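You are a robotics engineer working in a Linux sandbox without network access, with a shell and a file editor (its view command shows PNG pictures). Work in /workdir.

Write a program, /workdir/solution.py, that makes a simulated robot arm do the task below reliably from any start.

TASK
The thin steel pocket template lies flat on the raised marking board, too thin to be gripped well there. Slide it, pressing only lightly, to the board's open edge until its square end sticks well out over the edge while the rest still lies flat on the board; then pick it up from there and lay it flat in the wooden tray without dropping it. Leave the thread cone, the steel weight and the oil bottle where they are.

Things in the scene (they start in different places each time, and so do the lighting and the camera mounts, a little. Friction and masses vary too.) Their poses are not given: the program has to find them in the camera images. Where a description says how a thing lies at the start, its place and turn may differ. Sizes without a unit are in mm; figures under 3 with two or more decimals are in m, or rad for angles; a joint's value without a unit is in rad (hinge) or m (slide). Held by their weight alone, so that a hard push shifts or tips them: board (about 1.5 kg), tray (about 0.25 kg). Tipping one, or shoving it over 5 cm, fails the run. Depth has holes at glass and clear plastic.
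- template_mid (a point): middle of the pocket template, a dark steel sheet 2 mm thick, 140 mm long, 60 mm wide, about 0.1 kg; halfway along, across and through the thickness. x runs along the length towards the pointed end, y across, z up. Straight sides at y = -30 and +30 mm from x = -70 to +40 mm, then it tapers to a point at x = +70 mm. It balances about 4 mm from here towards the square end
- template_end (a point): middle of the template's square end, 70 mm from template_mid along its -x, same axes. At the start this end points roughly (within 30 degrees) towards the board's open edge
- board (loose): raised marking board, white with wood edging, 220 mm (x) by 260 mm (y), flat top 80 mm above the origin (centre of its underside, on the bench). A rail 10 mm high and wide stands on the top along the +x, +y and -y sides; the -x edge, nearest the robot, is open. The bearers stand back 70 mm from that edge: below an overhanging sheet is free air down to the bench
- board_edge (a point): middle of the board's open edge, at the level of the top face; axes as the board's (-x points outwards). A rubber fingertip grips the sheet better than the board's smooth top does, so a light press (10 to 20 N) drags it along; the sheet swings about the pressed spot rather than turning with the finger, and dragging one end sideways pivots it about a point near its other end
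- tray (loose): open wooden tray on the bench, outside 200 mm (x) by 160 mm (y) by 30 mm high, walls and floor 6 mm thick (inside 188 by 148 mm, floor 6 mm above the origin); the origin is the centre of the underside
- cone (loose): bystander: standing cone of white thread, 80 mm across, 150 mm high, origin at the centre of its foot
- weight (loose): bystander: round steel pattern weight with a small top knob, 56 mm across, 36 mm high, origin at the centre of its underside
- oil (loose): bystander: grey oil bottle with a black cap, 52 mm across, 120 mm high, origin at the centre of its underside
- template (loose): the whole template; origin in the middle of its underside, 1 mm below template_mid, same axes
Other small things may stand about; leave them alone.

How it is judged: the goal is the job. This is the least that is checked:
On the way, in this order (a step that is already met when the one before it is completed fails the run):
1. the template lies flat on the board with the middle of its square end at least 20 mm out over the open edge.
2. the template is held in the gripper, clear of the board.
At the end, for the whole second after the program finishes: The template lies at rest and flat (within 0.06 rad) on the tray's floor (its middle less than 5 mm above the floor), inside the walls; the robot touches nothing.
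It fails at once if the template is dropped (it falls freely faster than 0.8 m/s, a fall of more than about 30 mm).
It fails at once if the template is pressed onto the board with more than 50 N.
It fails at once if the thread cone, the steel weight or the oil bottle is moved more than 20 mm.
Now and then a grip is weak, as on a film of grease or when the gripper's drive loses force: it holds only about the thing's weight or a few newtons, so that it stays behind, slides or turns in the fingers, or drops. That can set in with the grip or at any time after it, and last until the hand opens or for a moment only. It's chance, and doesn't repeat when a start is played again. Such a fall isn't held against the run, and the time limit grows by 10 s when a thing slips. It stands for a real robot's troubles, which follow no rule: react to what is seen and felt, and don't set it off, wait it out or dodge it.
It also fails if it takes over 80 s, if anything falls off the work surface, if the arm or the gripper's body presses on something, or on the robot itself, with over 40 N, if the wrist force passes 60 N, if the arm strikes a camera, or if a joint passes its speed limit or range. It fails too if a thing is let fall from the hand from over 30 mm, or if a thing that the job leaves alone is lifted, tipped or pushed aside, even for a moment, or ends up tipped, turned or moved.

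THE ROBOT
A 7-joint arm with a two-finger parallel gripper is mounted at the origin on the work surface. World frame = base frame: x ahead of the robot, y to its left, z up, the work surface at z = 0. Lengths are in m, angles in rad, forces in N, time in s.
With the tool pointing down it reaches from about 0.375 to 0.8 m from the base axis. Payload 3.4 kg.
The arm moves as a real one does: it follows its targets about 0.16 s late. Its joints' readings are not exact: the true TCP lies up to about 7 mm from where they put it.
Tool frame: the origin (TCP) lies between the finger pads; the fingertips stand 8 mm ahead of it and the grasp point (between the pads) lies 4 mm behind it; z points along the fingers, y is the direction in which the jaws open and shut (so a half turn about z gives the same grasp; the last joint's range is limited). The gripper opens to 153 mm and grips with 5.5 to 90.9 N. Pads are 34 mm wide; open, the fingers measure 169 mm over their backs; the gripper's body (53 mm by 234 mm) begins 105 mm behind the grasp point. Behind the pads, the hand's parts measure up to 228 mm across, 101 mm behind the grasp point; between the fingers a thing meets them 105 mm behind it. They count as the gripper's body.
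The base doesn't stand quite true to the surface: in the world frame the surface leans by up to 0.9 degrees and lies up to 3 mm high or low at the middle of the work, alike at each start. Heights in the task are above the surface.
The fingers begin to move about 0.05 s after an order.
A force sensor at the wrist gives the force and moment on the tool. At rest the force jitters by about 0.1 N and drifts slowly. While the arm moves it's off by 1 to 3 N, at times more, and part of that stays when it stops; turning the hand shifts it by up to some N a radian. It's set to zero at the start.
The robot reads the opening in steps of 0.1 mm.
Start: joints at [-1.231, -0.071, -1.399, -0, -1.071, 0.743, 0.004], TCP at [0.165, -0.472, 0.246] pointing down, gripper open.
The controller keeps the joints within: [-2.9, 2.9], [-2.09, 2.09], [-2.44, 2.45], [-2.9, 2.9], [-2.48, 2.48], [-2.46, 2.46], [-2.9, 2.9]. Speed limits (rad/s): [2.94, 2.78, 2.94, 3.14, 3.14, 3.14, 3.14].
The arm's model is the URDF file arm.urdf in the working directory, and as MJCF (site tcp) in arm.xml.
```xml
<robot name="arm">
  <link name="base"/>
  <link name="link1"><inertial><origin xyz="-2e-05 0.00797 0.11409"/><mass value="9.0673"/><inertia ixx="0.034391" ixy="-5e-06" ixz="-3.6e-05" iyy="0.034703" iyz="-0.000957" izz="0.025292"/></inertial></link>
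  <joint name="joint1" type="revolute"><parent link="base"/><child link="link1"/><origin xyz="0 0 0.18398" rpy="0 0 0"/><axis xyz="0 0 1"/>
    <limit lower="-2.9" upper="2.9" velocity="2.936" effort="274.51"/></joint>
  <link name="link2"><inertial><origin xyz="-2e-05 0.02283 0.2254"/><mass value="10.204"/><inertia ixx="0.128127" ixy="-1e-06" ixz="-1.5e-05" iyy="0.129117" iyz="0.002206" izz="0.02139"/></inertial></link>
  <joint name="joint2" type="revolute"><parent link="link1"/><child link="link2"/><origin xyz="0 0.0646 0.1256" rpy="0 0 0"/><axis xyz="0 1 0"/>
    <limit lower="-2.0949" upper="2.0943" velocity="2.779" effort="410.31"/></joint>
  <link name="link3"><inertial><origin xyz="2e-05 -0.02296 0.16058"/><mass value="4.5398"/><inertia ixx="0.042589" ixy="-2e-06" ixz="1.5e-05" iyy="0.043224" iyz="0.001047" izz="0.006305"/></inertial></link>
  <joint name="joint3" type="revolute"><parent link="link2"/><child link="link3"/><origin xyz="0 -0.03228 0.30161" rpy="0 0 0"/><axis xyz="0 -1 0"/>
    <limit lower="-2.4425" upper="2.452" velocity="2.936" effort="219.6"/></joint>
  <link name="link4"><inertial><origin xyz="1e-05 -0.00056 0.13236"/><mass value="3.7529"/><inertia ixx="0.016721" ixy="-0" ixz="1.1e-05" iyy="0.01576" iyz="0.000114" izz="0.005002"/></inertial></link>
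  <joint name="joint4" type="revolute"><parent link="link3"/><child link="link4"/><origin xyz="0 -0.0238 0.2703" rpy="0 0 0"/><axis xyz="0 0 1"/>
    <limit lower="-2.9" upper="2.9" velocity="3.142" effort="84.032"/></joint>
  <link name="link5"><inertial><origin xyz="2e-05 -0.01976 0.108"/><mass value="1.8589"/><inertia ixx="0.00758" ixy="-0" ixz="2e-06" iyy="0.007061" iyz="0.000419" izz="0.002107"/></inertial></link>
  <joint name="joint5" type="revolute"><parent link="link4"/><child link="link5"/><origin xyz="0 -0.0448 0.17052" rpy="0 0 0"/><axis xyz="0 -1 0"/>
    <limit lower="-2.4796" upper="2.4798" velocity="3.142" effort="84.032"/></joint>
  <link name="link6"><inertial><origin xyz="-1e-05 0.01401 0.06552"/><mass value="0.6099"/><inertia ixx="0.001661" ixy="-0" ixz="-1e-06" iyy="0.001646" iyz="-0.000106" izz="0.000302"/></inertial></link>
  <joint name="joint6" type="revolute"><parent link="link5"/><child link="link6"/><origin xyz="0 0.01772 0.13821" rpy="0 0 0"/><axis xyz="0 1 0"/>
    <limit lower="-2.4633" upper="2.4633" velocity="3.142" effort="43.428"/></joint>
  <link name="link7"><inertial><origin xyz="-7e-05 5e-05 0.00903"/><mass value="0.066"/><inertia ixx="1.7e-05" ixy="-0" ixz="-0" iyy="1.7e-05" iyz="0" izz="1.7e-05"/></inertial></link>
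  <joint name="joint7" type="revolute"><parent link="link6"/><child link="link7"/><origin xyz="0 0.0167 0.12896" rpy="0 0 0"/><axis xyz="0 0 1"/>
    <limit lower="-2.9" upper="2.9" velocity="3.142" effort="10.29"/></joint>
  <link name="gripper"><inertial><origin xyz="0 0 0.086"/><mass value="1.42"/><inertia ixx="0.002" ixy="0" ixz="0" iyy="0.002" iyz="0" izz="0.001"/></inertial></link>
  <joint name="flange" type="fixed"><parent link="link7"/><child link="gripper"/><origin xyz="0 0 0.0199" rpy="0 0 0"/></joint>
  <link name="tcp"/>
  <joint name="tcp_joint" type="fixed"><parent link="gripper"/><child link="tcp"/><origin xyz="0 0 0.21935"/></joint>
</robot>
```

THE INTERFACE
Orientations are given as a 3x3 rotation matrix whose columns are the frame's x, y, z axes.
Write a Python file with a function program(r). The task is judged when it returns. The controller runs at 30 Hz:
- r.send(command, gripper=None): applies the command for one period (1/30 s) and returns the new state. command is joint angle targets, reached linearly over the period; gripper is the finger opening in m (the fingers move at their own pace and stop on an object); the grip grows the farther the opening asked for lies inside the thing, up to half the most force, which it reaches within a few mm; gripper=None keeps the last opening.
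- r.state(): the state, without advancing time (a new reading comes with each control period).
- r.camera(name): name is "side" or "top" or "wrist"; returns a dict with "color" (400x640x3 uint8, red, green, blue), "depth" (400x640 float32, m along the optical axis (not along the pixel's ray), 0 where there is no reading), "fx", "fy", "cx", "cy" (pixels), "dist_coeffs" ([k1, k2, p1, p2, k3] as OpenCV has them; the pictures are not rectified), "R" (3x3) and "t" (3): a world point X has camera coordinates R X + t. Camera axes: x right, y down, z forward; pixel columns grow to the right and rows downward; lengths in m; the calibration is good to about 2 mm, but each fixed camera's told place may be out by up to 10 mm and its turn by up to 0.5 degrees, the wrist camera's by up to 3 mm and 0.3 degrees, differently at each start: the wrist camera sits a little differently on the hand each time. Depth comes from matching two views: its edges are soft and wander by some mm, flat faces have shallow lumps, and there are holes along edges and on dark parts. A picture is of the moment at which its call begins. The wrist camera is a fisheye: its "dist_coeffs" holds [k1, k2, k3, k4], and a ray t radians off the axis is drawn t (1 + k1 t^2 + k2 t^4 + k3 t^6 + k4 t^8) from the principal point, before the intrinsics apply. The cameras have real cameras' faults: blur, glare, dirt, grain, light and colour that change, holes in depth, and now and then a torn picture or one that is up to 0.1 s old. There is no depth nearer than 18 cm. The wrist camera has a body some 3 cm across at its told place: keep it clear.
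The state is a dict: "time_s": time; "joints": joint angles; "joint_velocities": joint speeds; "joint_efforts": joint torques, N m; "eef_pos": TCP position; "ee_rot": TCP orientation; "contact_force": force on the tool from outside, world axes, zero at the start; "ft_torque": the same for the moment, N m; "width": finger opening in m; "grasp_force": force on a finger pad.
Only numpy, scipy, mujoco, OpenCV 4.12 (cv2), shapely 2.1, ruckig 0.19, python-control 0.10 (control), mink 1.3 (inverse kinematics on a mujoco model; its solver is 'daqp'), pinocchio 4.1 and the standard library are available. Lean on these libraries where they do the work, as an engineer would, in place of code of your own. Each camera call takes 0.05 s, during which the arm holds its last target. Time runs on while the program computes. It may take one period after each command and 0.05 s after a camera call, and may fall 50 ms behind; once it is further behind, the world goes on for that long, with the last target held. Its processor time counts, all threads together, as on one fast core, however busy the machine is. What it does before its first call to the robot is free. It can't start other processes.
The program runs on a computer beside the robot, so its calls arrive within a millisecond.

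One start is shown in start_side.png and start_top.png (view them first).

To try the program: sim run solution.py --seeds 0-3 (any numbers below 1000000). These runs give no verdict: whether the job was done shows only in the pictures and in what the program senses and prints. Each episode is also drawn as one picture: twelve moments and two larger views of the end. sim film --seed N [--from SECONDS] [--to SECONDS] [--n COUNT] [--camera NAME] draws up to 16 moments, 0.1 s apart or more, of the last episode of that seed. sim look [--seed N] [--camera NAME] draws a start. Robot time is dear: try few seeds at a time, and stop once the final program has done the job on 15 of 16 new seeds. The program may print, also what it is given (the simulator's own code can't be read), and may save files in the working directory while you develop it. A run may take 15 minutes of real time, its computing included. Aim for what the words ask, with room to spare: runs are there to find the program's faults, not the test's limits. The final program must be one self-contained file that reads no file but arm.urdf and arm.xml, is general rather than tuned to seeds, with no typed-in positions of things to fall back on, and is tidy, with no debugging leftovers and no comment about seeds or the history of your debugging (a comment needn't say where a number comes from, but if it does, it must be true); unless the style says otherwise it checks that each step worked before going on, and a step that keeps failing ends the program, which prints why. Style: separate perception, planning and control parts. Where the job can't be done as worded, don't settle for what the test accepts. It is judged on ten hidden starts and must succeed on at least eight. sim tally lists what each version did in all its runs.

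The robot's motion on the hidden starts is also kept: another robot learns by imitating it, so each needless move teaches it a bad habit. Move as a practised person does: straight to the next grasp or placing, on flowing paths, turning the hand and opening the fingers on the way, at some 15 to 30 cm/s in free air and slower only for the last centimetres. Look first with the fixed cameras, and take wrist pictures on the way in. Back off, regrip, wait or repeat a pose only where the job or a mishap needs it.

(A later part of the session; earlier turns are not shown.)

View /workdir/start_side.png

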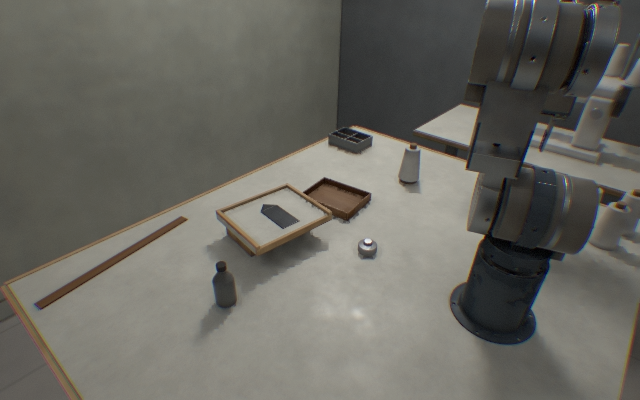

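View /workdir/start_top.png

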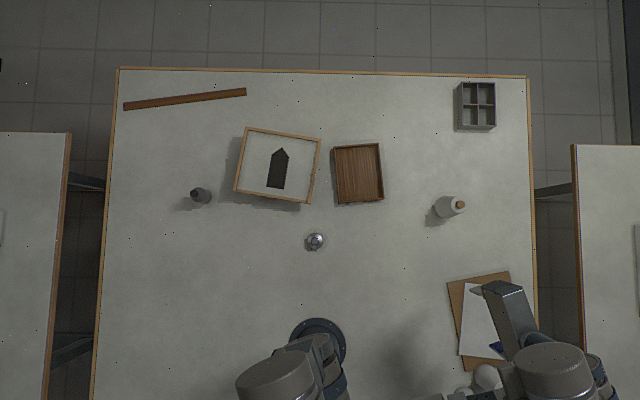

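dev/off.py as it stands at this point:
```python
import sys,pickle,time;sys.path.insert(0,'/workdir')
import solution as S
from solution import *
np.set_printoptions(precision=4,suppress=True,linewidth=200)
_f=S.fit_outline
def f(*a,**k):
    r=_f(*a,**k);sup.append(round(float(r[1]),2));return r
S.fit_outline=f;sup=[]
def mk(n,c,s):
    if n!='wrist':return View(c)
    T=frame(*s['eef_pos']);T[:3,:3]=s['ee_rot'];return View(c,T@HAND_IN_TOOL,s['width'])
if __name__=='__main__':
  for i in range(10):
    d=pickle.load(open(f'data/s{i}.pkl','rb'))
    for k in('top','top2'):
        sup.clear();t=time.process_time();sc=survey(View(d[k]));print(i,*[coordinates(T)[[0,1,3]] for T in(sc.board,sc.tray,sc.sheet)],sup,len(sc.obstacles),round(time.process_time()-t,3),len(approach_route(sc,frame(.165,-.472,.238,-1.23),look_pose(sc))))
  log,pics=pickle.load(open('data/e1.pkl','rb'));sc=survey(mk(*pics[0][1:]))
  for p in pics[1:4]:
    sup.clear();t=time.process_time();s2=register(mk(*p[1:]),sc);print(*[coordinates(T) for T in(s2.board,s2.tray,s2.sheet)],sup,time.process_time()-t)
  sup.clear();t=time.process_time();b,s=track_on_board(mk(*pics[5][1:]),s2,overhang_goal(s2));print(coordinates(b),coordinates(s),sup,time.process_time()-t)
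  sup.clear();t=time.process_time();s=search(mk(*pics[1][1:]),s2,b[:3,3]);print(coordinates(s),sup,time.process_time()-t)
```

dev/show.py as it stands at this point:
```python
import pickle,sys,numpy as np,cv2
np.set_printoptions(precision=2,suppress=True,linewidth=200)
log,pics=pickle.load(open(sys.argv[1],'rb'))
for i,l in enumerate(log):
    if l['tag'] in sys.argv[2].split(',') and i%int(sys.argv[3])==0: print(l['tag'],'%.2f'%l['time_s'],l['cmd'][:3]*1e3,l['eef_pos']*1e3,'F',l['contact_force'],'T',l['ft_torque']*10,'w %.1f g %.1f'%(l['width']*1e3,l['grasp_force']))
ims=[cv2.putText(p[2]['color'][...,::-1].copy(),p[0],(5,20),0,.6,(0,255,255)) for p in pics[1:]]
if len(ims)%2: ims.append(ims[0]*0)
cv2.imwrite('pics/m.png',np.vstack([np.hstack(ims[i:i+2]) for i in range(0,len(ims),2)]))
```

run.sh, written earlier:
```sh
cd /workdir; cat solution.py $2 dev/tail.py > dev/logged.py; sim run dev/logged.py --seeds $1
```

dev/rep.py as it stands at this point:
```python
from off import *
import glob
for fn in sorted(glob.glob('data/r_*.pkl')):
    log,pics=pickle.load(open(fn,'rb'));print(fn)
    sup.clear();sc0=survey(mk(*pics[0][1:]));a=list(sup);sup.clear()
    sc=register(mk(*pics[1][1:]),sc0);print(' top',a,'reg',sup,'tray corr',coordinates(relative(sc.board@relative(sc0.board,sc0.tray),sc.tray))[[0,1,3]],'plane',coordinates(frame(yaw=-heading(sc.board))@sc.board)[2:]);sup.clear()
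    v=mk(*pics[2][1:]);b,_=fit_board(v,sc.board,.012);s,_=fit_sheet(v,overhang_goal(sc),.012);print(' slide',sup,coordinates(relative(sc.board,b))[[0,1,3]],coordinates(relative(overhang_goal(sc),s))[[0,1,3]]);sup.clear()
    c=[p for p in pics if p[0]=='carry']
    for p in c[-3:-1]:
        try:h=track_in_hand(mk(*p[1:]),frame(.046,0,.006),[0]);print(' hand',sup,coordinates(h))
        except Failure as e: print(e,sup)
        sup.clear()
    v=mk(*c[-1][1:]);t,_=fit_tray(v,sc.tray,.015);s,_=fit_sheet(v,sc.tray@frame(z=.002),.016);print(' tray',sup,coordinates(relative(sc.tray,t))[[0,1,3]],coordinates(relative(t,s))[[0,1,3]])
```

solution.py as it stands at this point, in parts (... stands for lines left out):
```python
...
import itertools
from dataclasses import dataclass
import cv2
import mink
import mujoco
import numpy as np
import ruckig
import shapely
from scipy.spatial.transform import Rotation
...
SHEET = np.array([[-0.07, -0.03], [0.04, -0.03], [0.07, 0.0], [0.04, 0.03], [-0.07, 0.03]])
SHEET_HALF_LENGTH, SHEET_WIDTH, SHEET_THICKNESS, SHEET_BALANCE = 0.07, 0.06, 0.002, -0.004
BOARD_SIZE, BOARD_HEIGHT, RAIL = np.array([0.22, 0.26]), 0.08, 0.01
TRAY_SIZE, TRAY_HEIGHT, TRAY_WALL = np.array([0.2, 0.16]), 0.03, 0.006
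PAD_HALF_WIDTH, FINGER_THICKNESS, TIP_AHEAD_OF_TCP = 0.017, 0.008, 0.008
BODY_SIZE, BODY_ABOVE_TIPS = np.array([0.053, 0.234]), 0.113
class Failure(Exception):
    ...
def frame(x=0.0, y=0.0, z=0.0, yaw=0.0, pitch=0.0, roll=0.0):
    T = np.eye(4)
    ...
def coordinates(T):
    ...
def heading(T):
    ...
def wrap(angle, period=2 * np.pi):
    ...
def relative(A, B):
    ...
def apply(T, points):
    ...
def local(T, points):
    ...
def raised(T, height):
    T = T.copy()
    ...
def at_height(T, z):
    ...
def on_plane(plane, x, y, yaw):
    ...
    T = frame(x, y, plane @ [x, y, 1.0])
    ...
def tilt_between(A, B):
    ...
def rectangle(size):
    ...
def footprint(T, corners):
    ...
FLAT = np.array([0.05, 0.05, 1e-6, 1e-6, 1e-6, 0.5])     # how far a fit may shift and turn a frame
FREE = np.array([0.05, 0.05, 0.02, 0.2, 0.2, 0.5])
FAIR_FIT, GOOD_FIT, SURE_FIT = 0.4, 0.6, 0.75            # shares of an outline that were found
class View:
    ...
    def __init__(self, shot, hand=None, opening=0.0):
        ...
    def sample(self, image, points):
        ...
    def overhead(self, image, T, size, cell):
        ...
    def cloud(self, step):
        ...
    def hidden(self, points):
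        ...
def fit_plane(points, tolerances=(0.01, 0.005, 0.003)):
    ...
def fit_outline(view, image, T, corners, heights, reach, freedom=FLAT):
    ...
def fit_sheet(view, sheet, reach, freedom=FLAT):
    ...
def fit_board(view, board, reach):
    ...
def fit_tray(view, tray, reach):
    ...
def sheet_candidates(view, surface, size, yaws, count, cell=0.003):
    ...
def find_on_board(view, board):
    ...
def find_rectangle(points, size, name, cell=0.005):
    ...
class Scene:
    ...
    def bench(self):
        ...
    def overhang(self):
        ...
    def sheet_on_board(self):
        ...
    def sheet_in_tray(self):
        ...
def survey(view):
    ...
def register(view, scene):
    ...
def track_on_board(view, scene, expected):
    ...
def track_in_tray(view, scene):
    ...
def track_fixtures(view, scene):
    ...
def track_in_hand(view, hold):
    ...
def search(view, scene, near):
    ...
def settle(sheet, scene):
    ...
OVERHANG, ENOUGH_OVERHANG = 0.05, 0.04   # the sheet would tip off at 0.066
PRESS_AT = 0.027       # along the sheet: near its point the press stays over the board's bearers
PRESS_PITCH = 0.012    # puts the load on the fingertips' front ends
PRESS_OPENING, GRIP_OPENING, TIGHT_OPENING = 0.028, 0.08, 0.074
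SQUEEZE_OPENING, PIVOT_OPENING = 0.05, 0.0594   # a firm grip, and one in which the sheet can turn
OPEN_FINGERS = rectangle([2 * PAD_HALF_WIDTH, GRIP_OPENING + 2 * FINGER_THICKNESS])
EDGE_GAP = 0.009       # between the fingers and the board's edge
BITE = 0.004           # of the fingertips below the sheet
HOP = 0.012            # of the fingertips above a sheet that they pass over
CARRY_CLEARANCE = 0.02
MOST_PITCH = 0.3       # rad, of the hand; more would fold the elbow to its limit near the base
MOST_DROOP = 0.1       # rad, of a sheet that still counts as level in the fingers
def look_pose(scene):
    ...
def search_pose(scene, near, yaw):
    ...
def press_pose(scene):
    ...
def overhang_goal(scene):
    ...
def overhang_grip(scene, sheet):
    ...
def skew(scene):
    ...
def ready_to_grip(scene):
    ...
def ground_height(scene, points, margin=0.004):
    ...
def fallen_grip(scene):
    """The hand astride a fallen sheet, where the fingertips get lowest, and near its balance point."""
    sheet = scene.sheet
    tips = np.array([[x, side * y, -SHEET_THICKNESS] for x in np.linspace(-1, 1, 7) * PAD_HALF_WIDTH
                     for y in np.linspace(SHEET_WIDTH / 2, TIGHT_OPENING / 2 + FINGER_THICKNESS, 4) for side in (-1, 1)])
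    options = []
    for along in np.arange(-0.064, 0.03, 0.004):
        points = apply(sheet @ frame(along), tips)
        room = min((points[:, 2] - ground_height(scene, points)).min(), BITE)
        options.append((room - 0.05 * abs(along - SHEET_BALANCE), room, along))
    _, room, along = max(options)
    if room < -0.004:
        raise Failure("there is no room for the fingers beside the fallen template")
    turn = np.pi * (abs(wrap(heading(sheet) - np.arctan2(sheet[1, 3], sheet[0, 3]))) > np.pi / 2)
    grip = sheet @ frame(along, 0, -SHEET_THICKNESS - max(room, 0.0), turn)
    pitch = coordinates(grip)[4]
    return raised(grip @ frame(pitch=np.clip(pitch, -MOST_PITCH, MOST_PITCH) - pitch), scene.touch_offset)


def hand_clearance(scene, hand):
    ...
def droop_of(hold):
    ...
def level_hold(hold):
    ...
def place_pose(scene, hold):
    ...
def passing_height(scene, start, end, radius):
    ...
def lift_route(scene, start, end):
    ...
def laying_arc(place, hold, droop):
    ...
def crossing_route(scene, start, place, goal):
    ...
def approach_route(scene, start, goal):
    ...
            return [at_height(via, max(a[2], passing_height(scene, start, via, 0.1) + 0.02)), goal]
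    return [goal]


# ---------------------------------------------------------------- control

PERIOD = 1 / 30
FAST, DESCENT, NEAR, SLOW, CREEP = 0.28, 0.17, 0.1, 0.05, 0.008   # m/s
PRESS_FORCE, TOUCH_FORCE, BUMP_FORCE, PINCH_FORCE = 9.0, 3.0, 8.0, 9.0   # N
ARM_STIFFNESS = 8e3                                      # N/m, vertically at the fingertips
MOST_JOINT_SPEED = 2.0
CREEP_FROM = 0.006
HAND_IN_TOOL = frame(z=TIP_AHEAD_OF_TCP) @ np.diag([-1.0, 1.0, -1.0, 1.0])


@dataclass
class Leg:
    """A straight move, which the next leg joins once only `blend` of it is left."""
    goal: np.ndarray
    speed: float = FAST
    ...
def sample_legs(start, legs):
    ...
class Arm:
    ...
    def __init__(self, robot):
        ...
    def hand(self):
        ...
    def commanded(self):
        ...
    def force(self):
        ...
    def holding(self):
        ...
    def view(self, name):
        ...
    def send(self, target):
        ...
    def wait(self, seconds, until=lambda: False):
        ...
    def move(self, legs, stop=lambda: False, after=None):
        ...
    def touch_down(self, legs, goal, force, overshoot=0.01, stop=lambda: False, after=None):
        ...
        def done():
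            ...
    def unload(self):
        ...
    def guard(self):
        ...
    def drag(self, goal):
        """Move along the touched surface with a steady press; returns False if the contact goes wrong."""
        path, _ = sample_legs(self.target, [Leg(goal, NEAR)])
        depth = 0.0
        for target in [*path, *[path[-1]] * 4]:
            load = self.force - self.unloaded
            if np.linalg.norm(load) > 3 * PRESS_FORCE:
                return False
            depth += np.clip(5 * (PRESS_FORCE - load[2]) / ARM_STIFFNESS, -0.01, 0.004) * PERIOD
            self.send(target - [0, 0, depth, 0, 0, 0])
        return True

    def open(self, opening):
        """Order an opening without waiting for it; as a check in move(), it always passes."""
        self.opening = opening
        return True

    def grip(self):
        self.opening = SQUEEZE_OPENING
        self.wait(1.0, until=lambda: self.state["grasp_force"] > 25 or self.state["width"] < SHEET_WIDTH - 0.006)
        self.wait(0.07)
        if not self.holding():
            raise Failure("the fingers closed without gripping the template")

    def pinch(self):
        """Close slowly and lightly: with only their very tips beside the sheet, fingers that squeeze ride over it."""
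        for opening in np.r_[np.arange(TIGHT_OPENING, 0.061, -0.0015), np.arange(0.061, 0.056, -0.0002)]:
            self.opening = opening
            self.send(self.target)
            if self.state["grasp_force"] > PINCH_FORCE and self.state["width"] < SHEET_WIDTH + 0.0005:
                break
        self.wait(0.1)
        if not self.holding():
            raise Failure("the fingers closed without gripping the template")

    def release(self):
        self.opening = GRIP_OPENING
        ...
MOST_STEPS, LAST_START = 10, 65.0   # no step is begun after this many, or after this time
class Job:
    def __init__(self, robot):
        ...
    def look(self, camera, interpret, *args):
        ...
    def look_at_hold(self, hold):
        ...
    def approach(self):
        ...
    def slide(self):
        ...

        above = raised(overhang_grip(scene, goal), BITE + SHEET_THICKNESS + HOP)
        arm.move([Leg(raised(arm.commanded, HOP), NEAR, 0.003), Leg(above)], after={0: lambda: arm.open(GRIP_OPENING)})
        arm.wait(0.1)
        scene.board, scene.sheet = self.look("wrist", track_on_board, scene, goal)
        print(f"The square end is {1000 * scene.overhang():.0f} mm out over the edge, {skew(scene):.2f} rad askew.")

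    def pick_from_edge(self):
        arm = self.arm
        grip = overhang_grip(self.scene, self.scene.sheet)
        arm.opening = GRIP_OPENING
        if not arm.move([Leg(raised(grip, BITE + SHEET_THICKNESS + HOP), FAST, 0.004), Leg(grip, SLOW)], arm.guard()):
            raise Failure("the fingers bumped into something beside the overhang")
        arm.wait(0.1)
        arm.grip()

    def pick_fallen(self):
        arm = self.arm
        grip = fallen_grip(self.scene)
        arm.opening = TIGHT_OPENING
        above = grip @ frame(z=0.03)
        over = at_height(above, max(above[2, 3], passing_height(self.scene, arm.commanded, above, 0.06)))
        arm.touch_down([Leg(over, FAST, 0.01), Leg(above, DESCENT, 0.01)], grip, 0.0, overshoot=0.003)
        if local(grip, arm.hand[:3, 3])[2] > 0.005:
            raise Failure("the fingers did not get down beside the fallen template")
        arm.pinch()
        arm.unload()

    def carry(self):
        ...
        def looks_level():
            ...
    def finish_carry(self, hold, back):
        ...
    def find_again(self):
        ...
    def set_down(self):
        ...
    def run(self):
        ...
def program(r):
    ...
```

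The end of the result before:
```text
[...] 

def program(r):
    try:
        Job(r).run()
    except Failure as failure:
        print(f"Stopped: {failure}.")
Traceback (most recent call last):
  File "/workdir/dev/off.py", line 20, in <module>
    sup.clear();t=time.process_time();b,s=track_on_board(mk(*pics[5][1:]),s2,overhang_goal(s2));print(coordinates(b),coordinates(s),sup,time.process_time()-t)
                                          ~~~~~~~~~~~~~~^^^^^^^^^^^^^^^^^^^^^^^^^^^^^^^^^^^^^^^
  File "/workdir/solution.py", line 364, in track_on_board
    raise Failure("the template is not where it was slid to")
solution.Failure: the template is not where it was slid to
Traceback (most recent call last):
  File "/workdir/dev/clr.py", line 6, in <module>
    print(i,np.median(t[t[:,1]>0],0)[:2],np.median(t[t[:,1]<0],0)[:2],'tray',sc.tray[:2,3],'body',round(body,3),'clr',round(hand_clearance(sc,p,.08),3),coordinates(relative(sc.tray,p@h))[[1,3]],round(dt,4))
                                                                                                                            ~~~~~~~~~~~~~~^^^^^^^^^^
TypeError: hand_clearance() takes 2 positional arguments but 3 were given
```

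```bash
cd /workdir; python - <<'E'
exec(open('dev/ed.py').read())
between("    def grip(self):","    def pinch",'''    def grip(self):
        """Squeeze the sheet; a grip that feels weak is let go and taken again."""
        for _ in range(3):
            self.opening = SQUEEZE_OPENING
            self.wait(0.6, until=lambda: self.state["width"] < SHEET_WIDTH + 0.0005)
            self.wait(0.1)
            if not self.holding():
                raise Failure("the fingers closed without gripping the template")
            if self.state["grasp_force"] > FIRM_GRIP:
                return
            print("The grip feels weak; taking it again.")
            self.release()
        raise Failure("the grip stays weak")

''')
rep('''FAST, DESCENT, NEAR, SLOW, CREEP = 0.28, 0.17, 0.1, 0.05, 0.008   # m/s
PRESS_FORCE, TOUCH_FORCE, BUMP_FORCE, PINCH_FORCE = 9.0, 3.0, 8.0, 9.0   # N
ARM_STIFFNESS = 8e3                                      # N/m, vertically at the fingertips
MOST_JOINT_SPEED = 2.0
CREEP_FROM = 0.006
''','''FAST, DESCENT, NEAR, SLOW, CREEP = 0.28, 0.17, 0.1, 0.05, 0.008   # m/s
PRESS_FORCE, TOUCH_FORCE, BUMP_FORCE = 9.0, 3.0, 8.0              # N, at the wrist
FIRM_GRIP, PINCH_FORCE = 20.0, 9.0                                # N, on a pad
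ARM_STIFFNESS = 8e3                                               # N/m, vertically at the fingertips
MOST_JOINT_SPEED = 2.0                                            # rad/s
CREEP_FROM = 0.006                                                # m above a surface that is to be touched
''')
rep("if np.linalg.norm(load) > 3 * PRESS_FORCE:","if load[2] > 3 * PRESS_FORCE or np.linalg.norm(load[:2]) > BUMP_FORCE:")
rep('''    tips = np.array([[x, side * y, -SHEET_THICKNESS] for x in np.linspace(-1, 1, 7) * PAD_HALF_WIDTH
                     for y in np.linspace(SHEET_WIDTH / 2, TIGHT_OPENING / 2 + FINGER_THICKNESS, 4) for side in (-1, 1)])
''','''    swept = np.linspace(SHEET_WIDTH / 2, TIGHT_OPENING / 2 + FINGER_THICKNESS, 4)
    tips = np.array([[x, y, -SHEET_THICKNESS] for x in np.linspace(-1, 1, 7) * PAD_HALF_WIDTH
                     for y in (*swept, *-swept)])
''')
rep("    def pick_from_edge(self):\n",'    def pick_from_edge(self):\n        """Lower the open fingers beside the overhang and grip it across its width."""\n')
rep("    def pick_fallen(self):\n",'    def pick_fallen(self):\n        """Grip a sheet that has slipped out of the hand, where it came to rest."""\n')
rep('''        self.open(''','x') if False else None
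save()
E
bash dev/run.sh 10-12
cat > dev/rep3.py <<'E'
from off import *
import re,os,glob
for fn in sorted(glob.glob('data/r_*.pkl'),key=os.path.getmtime)[-3:]:
    log,pics=pickle.load(open(fn,'rb'));print(fn,[p[0] for p in pics])
    sc=register(mk(*pics[1][1:]),survey(mk(*pics[0][1:])))
    b,_=fit_board(mk(*pics[2][1:]),sc.board,.012);t,su=fit_tray(mk(*pics[-1][1:]),sc.tray,.02);t0,_=fit_tray(mk(*pics[-2][1:]),sc.tray,.02)
    print(' board shift',coordinates(relative(sc.board,b))[[0,1,3]],'tray vs plan',coordinates(relative(sc.tray,t))[[0,1,3]],'vs just before',coordinates(relative(t0,t))[[0,1,3]])
    L=[l for l in log if l['tag']=='slide' and l['contact_force'][2]>4]
    F=np.array([l['contact_force'] for l in L]);print(' press z',F[:,2].min(),F[:,2].mean(),F[:,2].max(),'horiz max',np.hypot(F[:,0],F[:,1]).max())
    print(' height over board plane along drag (mm)',np.array([local(sc.board,l['eef_pos'])[2]*1e3 for l in L[::5]]).round(2))
import matplotlib
E
python dev/rep3.py
```

```text
seed 10: ran (15.68 s)
  peaks (forces smoothed over 0.04 s; joint_speed as a share of its limit): {'wrist_N': 12.46, 'joint_speed': 0.24}
  printed:
    The square end is 48 mm out over the edge, 0.01 rad askew.
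    The template hangs 0.01 rad from level in the fingers; laying it down accordingly.
    The template lies flat in the tray.
    log 2e2aa3
seed 11: ran (14.93 s, 0.07 s of it while the program computed)
  peaks (forces smoothed over 0.04 s; joint_speed as a share of its limit): {'wrist_N': 16.32, 'joint_speed': 0.25}
  printed:
    The square end is 47 mm out over the edge, 0.00 rad askew.
    The template lies flat in the tray.
    log 65d465
seed 12: ran (14.75 s, 0.05 s of it while the program computed)
  peaks (forces smoothed over 0.04 s; joint_speed as a share of its limit): {'wrist_N': 12.56, 'joint_speed': 0.2}
  printed:
    The square end is 49 mm out over the edge, 0.01 rad askew.
    The template lies flat in the tray.
    log bc84af
seed 10 drawn, picture: /workdir/pics/film_25_10.png
seed 11 drawn, picture: /workdir/pics/film_25_11.png
seed 12 drawn, picture: /workdir/pics/film_25_12.png
3 run
data/r_bc84af.pkl ['approach', 'approach', 'slide', 'look_at_hold', 'look_at_hold', 'carry']
 board shift [0.001  0.0006 0.0007] tray vs plan [0.     0.0025 0.0062] vs just before [ 0.0001 -0.0002 -0.0015]
 press z 4.919388211896305 8.561070476232223 12.969513668650965 horiz max 3.3630053031606586
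 height over board plane along drag (mm) [8.24 8.17 8.13 8.06 7.99 7.9  7.81 7.71 7.67 7.65]
data/r_65d465.pkl ['approach', 'approach', 'slide', 'look_at_hold', 'look_at_hold', 'carry']
 board shift [-0.001  -0.0003 -0.0012] tray vs plan [-0.0027 -0.0012  0.0031] vs just before [-0.0001  0.0001 -0.0009]
 press z 6.035050724895345 9.131035681386315 16.639723603288587 horiz max 3.0637567726266006
 height over board plane along drag (mm) [13.63 13.67 13.64 13.62 13.61 13.58 13.56 13.53 13.53 13.54]
data/r_2e2aa3.pkl ['approach', 'approach', 'slide', 'look_at_hold', 'look_at_hold', 'look_at_hold', 'carry']
 board shift [0.0004 0.0005 0.0007] tray vs plan [-0.0051 -0.0016 -0.0003] vs just before [-0.     -0.0001 -0.0002]
 press z 7.162822136755667 8.595823201035486 12.393832689837705 horiz max 3.5838044958242516
 height over board plane along drag (mm) [12.04 12.01 11.98 11.93 11.87 11.81 11.74 11.68 11.63 11.62]
```

```bash
cd /workdir; python dev/show.py data/r_2e2aa3.pkl carry,finish_carry 2 | cut -c1-150 | head -70; python - <<'E'
import sys;sys.path.insert(0,'dev')
from off import *
log,pics=pickle.load(open('data/r_2e2aa3.pkl','rb'))
for p in pics[3:6]:
    sup.clear();print(p[3]['time_s'],coordinates(track_in_hand(mk(*p[1:]),frame(.048,0,.006))),sup)
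E
```

View /workdir/pics/m.png

```text
carry 8.65 [473.08 205.52  80.19] [473.11 205.45  87.95] F [-0.23 -0.24 -0.18] T [-0.1  -0.11 -0.13] w 59.1 g 45.4
carry 8.72 [473.08 205.52  81.16] [473.16 205.47  87.96] F [-0.18 -0.13 -0.42] T [-0.16 -0.03 -0.14] w 59.1 g 45.4
carry 8.78 [473.08 205.52  84.68] [473.18 205.48  88.02] F [-0.27 -0.38 -0.99] T [-0.05  0.14 -0.02] w 59.1 g 45.4
carry 8.85 [473.08 205.52  90.59] [473.21 205.49  88.84] F [-0.14  0.02 -1.87] T [ 0.23 -0.2  -0.01] w 59.1 g 45.4
carry 8.92 [473.08 205.52  97.25] [472.55 205.21  91.53] F [-0.64 -0.12 -2.41] T [ 0.04  0.32 -0.08] w 59.1 g 45.4
carry 8.98 [473.08 205.52 103.83] [472.36 205.13  96.55] F [-0.35 -0.18 -1.67] T [ 0.01  0.53 -0.19] w 59.1 g 45.4
carry 9.05 [473.15 205.23 109.23] [473.02 205.43 103.25] F [-0.19 -0.03 -1.5 ] T [ 0.04  0.35 -0.27] w 59.1 g 45.4
carry 9.12 [473.62 203.21 111.91] [473.98 205.84 110.36] F [ 0.21 -0.34 -0.6 ] T [ 0.11  0.31 -0.05] w 59.1 g 45.4
carry 9.18 [474.83 198.02 112.44] [474.88 205.98 116.35] F [ 0.23  0.21 -0.49] T [ 0.57  0.32 -0.24] w 59.1 g 45.4
carry 9.30 [476.86 189.36 112.45] [476.11 201.54 121.02] F [ 0.01 -0.23 -1.02] T [ 0.36  0.25 -0.05] w 59.1 g 45.4
carry 9.37 [479.69 177.24 112.45] [476.46 196.76 121.12] F [-0.3   0.66 -1.06] T [ 0.84  0.34 -0.1 ] w 59.1 g 45.4
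carry 9.43 [483.3  161.78 112.45] [477.14 189.73 120.56] F [-0.65  0.67 -1.15] T [1.34 0.52 0.03] w 59.1 g 45.4
carry 9.50 [487.41 144.16 112.45] [478.67 179.22 120.07] F [-0.89  0.12 -1.2 ] T [ 1.29  0.97 -0.02] w 59.1 g 45.4
carry 9.57 [491.65 125.99 112.45] [481.69 165.46 119.89] F [-0.94  0.67 -1.1 ] T [0.99 0.52 0.14] w 59.1 g 45.4
carry 9.63 [495.9  107.81 112.45] [485.59 149.1  119.92] F [ 0.09  1.19 -0.78] T [0.5  0.24 0.13] w 59.1 g 45.4
carry 9.70 [500.15  89.64 112.45] [489.79 131.39 120.02] F [-0.47  0.   -1.1 ] T [ 0.3   0.08 -0.05] w 59.1 g 45.4
carry 9.77 [504.39  71.46 112.45] [494.09 113.26 120.09] F [ 0.1  -0.46 -0.98] T [ 0.32 -0.27 -0.12] w 59.1 g 45.4
carry 9.83 [508.64  53.28 112.45] [498.13  95.   120.08] F [-0.57 -0.12 -0.22] T [0.11 0.02 0.06] w 59.1 g 45.4
carry 9.90 [512.88  35.1  112.45] [502.11  76.79 120.05] F [ 0.35  0.27 -1.16] T [-0.09  0.24 -0.12] w 59.1 g 45.4
carry 9.97 [517.13  16.93 112.45] [506.26  58.64 120.08] F [-0.66 -0.14 -1.35] T [-0.08  0.24  0.01] w 59.1 g 45.4
carry 10.03 [521.37  -1.25 112.45] [510.53  40.52 120.12] F [-0.64 -0.25 -1.67] T [0.09 0.04 0.01] w 59.1 g 45.4
carry 10.10 [525.62 -19.43 112.45] [514.78  22.4  120.15] F [-0.73 -0.56 -0.97] T [-0.05  0.04  0.02] w 59.1 g 45.4
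carry 10.17 [529.86 -37.61 112.45] [519.01   4.27 120.16] F [-0.37 -0.32 -0.25] T [0.09 0.07 0.02] w 59.1 g 45.4
carry 10.23 [534.11 -55.78 112.45] [523.21 -13.86 120.16] F [-0.79 -0.7  -0.52] T [-0.02  0.25 -0.09] w 59.1 g 45.4
carry 10.30 [538.35 -73.96 112.45] [527.43 -31.98 120.16] F [-0.17 -0.27 -0.33] T [-0.04  0.13 -0.06] w 59.1 g 45.4
carry 10.37 [542.6  -92.14 112.45] [531.64 -50.11 120.17] F [ 1.26 -0.67 -1.36] T [-0.12  0.22  0.01] w 59.1 g 45.4
carry 10.43 [ 546.84 -110.32  112.45] [535.86 -68.24 120.17] F [ 0.56 -1.21 -1.29] T [-0.09  0.19 -0.01] w 59.1 g 45.4
carry 10.50 [ 551.09 -128.49  112.45] [540.07 -86.38 120.18] F [ 0.44 -1.25 -1.48] T [-0.13  0.18 -0.07] w 59.1 g 45.4
carry 10.57 [ 555.33 -146.67  112.45] [ 544.29 -104.51  120.19] F [ 0.51 -0.73 -1.66] T [-0.04  0.19 -0.04] w 59.1 g 45.4
carry 10.63 [ 559.58 -164.85  112.45] [ 548.52 -122.65  120.2 ] F [-0.18 -0.14 -1.47] T [-0.05  0.25 -0.02] w 59.1 g 45.4
carry 10.70 [ 563.78 -182.85  112.45] [ 552.74 -140.79  120.21] F [-0.71 -0.02 -1.46] T [-0.    0.18 -0.09] w 59.1 g 45.4
carry 10.77 [ 567.64 -199.36  112.45] [ 556.97 -158.9   120.22] F [-0.46 -1.38 -0.3 ] T [-0.1   0.05 -0.07] w 59.1 g 45.4
carry 10.83 [ 570.78 -212.84  112.41] [ 561.14 -176.71  120.22] F [-0.89 -0.8  -1.77] T [-0.54  0.02  0.06] w 59.1 g 45.4
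carry 10.90 [ 573.12 -222.86  111.45] [ 565.05 -193.38  120.21] F [-0.15 -0.58 -1.24] T [-0.78 -0.05  0.03] w 59.1 g 45.4
carry 10.97 [ 574.66 -229.42  107.85] [ 568.52 -207.83  120.02] F [ 0.78 -0.35 -1.33] T [-1.15 -0.13 -0.02] w 59.1 g 45.4
carry 11.03 [ 575.4  -232.58  100.75] [ 571.5  -219.32  119.04] F [-0.21 -1.82 -1.62] T [-1.34 -0.04 -0.23] w 59.1 g 45.4
carry 11.10 [ 575.59 -233.35   90.74] [ 573.94 -227.35  116.16] F [ 0.73 -1.46  0.61] T [-1.74 -0.6   0.1 ] w 59.1 g 45.4
finish_carry 11.22 [ 575.59 -233.37   85.17] [ 575.26 -232.59  104.3 ] F [ 0.49 -0.94 -1.27] T [-1.03 -0.56 -0.13] w 59.1 g 45.4
finish_carry 11.28 [ 575.59 -233.37   85.17] [ 573.56 -232.06   96.62] F [ 0.1  -0.37 -2.11] T [0.13 0.11 0.11] w 59.1 g 45.4
finish_carry 11.35 [ 575.59 -233.37   85.17] [ 572.01 -231.45   92.22] F [-0.56 -0.15 -2.04] T [ 0.11  0.88 -0.14] w 59.1 g 45.4
finish_carry 11.47 [ 575.59 -233.37   85.17] [ 573.61 -232.09   92.  ] F [ 0.27 -0.21 -1.23] T [-0.15  0.06  0.04] w 59.1 g 45.4
finish_carry 11.53 [ 575.34 -233.41   85.14] [ 574.91 -232.62   93.03] F [ 0.29  0.09 -1.14] T [-0.11  0.2  -0.08] w 59.1 g 45.4
finish_carry 11.60 [ 574.89 -233.49   84.17] [ 575.75 -232.95   93.74] F [ 0.27 -0.27 -0.74] T [-0.07  0.11 -0.11] w 59.1 g 45.4
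finish_carry 11.67 [ 574.88 -233.5    80.58] [ 576.11 -233.09   93.77] F [-0.05  0.02 -0.92] T [-0.04  0.41  0.01] w 59.1 g 45.4
finish_carry 11.73 [ 574.88 -233.5    73.48] [ 576.48 -233.34   93.07] F [-0.   -0.29 -0.07] T [ 0.05  0.29 -0.05] w 59.1 g 45.4
finish_carry 11.80 [ 574.89 -233.5    63.47] [ 577.02 -233.78   90.34] F [ 0.14 -0.14  0.16] T [-0.09  0.15  0.11] w 59.1 g 45.4
finish_carry 11.87 [ 574.9  -233.51   52.23] [ 577.24 -234.1    84.31] F [ 0.27 -0.48  0.58] T [-0.04  0.09 -0.09] w 59.1 g 45.4
finish_carry 11.93 [ 574.91 -233.51   40.9 ] [ 576.71 -234.05   74.91] F [ 0.32 -0.67 -0.34] T [-0.18  0.02 -0.23] w 59.1 g 45.4
finish_carry 12.00 [ 574.92 -233.52   29.98] [ 575.58 -233.65   63.32] F [ 0.26 -0.83 -1.02] T [ 0.06  0.22 -0.1 ] w 59.1 g 45.4
finish_carry 12.07 [ 574.93 -233.52   21.04] [ 574.39 -233.19   51.11] F [-0.09  0.72 -1.63] T [ 0.07  0.16 -0.09] w 59.1 g 45.4
finish_carry 12.13 [ 574.94 -233.52   15.45] [ 573.47 -232.87   39.74] F [ 0.17 -0.19 -2.35] T [ 0.03  0.19 -0.06] w 59.1 g 45.4
finish_carry 12.20 [ 574.94 -233.52   13.18] [ 572.89 -232.65   30.48] F [ 0.54 -0.92 -1.71] T [-0.04  0.31 -0.1 ] w 59.1 g 45.4
finish_carry 12.27 [ 574.94 -233.52   12.58] [ 572.7  -232.6    24.31] F [-0.01 -0.64 -2.12] T [0.02 0.45 0.03] w 59.1 g 45.4
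finish_carry 12.33 [ 574.93 -233.52   12.04] [ 573.18 -232.8    21.41] F [-0.07 -0.38 -1.83] T [-0.04  0.38 -0.08] w 59.1 g 45.4
finish_carry 12.40 [ 574.92 -233.52   11.51] [ 574.32 -233.26   20.85] F [ 0.03 -0.48 -0.73] T [ 0.09  0.08 -0.11] w 59.1 g 45.4
finish_carry 12.47 [ 574.92 -233.52   10.98] [ 575.32 -233.66   20.92] F [-0.24 -0.31 -1.05] T [-0.12  0.16 -0.02] w 59.1 g 45.4
finish_carry 12.53 [ 574.91 -233.51   10.44] [ 575.87 -233.89   20.93] F [-0.02 -0.31 -0.94] T [-0.11  0.03  0.03] w 59.1 g 45.4
finish_carry 12.60 [ 574.91 -233.51    9.91] [ 576.16 -234.     20.7 ] F [ 0.07 -0.07 -0.78] T [-0.13  0.04 -0.02] w 59.1 g 45.4
finish_carry 12.67 [ 574.9  -233.51    9.38] [ 576.05 -233.96   20.02] F [ 0.26 -0.23 -1.16] T [-0.08  0.2  -0.09] w 59.1 g 45.4
finish_carry 12.73 [ 574.89 -233.5     8.84] [ 575.7  -233.81   19.07] F [ 0.16 -0.18 -0.83] T [-0.05  0.14 -0.06] w 59.1 g 45.4
finish_carry 12.80 [ 574.89 -233.5     8.31] [ 575.35 -233.68   18.09] F [ 0.28 -0.13 -0.95] T [-0.13  0.36 -0.05] w 59.1 g 45.4
finish_carry 12.87 [ 574.88 -233.5     7.78] [ 575.12 -233.58   17.25] F [ 0.24 -0.45 -1.  ] T [ 0.11  0.15 -0.16] w 59.1 g 45.4
finish_carry 12.93 [ 574.88 -233.5     7.24] [ 575.03 -233.54   16.57] F [ 0.19 -0.29 -0.81] T [ 0.1   0.23 -0.05] w 59.1 g 45.4
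finish_carry 13.00 [ 574.87 -233.49    6.71] [ 575.03 -233.54   16.  ] F [ 0.07 -0.29 -0.94] T [-0.01  0.18 -0.06] w 59.1 g 45.4
finish_carry 13.07 [ 574.86 -233.49    6.18] [ 575.04 -233.55   15.48] F [ 0.15 -0.08 -1.  ] T [-0.11  0.29 -0.04] w 59.1 g 45.4
carry 13.13 [ 574.86 -233.49    8.82] [ 575.06 -233.57   15.31] F [-2.57  1.43 12.13] T [-0.71  6.42 -0.89] w 59.1 g 52.8
carry 13.20 [ 574.86 -233.49    8.82] [ 575.06 -233.56   15.32] F [-2.87  1.28  9.49] T [ 0.03  7.16 -0.78] w 59.1 g 51.6
carry 13.27 [ 574.86 -233.49    9.02] [ 575.08 -233.57   15.37] F [-1.03  0.08  1.09] T [-0.05  2.7  -0.41] w 59.1 g 46.6
carry 13.33 [ 574.86 -233.49    9.42] [ 575.12 -233.58   15.42] F [ 0.03 -0.13 -0.9 ] T [0.03 0.33 0.01] w 59.1 g 45.4
carry 13.40 [ 574.86 -233.49    9.42] [ 575.04 -233.55   15.63] F [-0.04 -0.   -0.78] T [ 0.02 -0.02 -0.22] w 60.0 g 2.4
9.2167 [ 0.0493  0.0006  0.004  -0.0053  0.007   0.0192] [1.0]
11.1333 [ 0.052   0.0012 -0.0007 -0.0087  0.1651  0.0798] [0.69, 0.0, 0.0, 0.0, 0.34, 0.6, 0.33, 0.34, 0.4, 0.69, 0.69, 0.69, 0.69, 0.69, 0.95, 0.95, 0.95, 0.64, 0.65, 0.59, 0.45, 0.48, 0.39, 0.5, 0.49, 0.5]
11.3833 [ 0.0492  0.0009  0.0034 -0.0104  0.0066  0.0136] [1.0]
```

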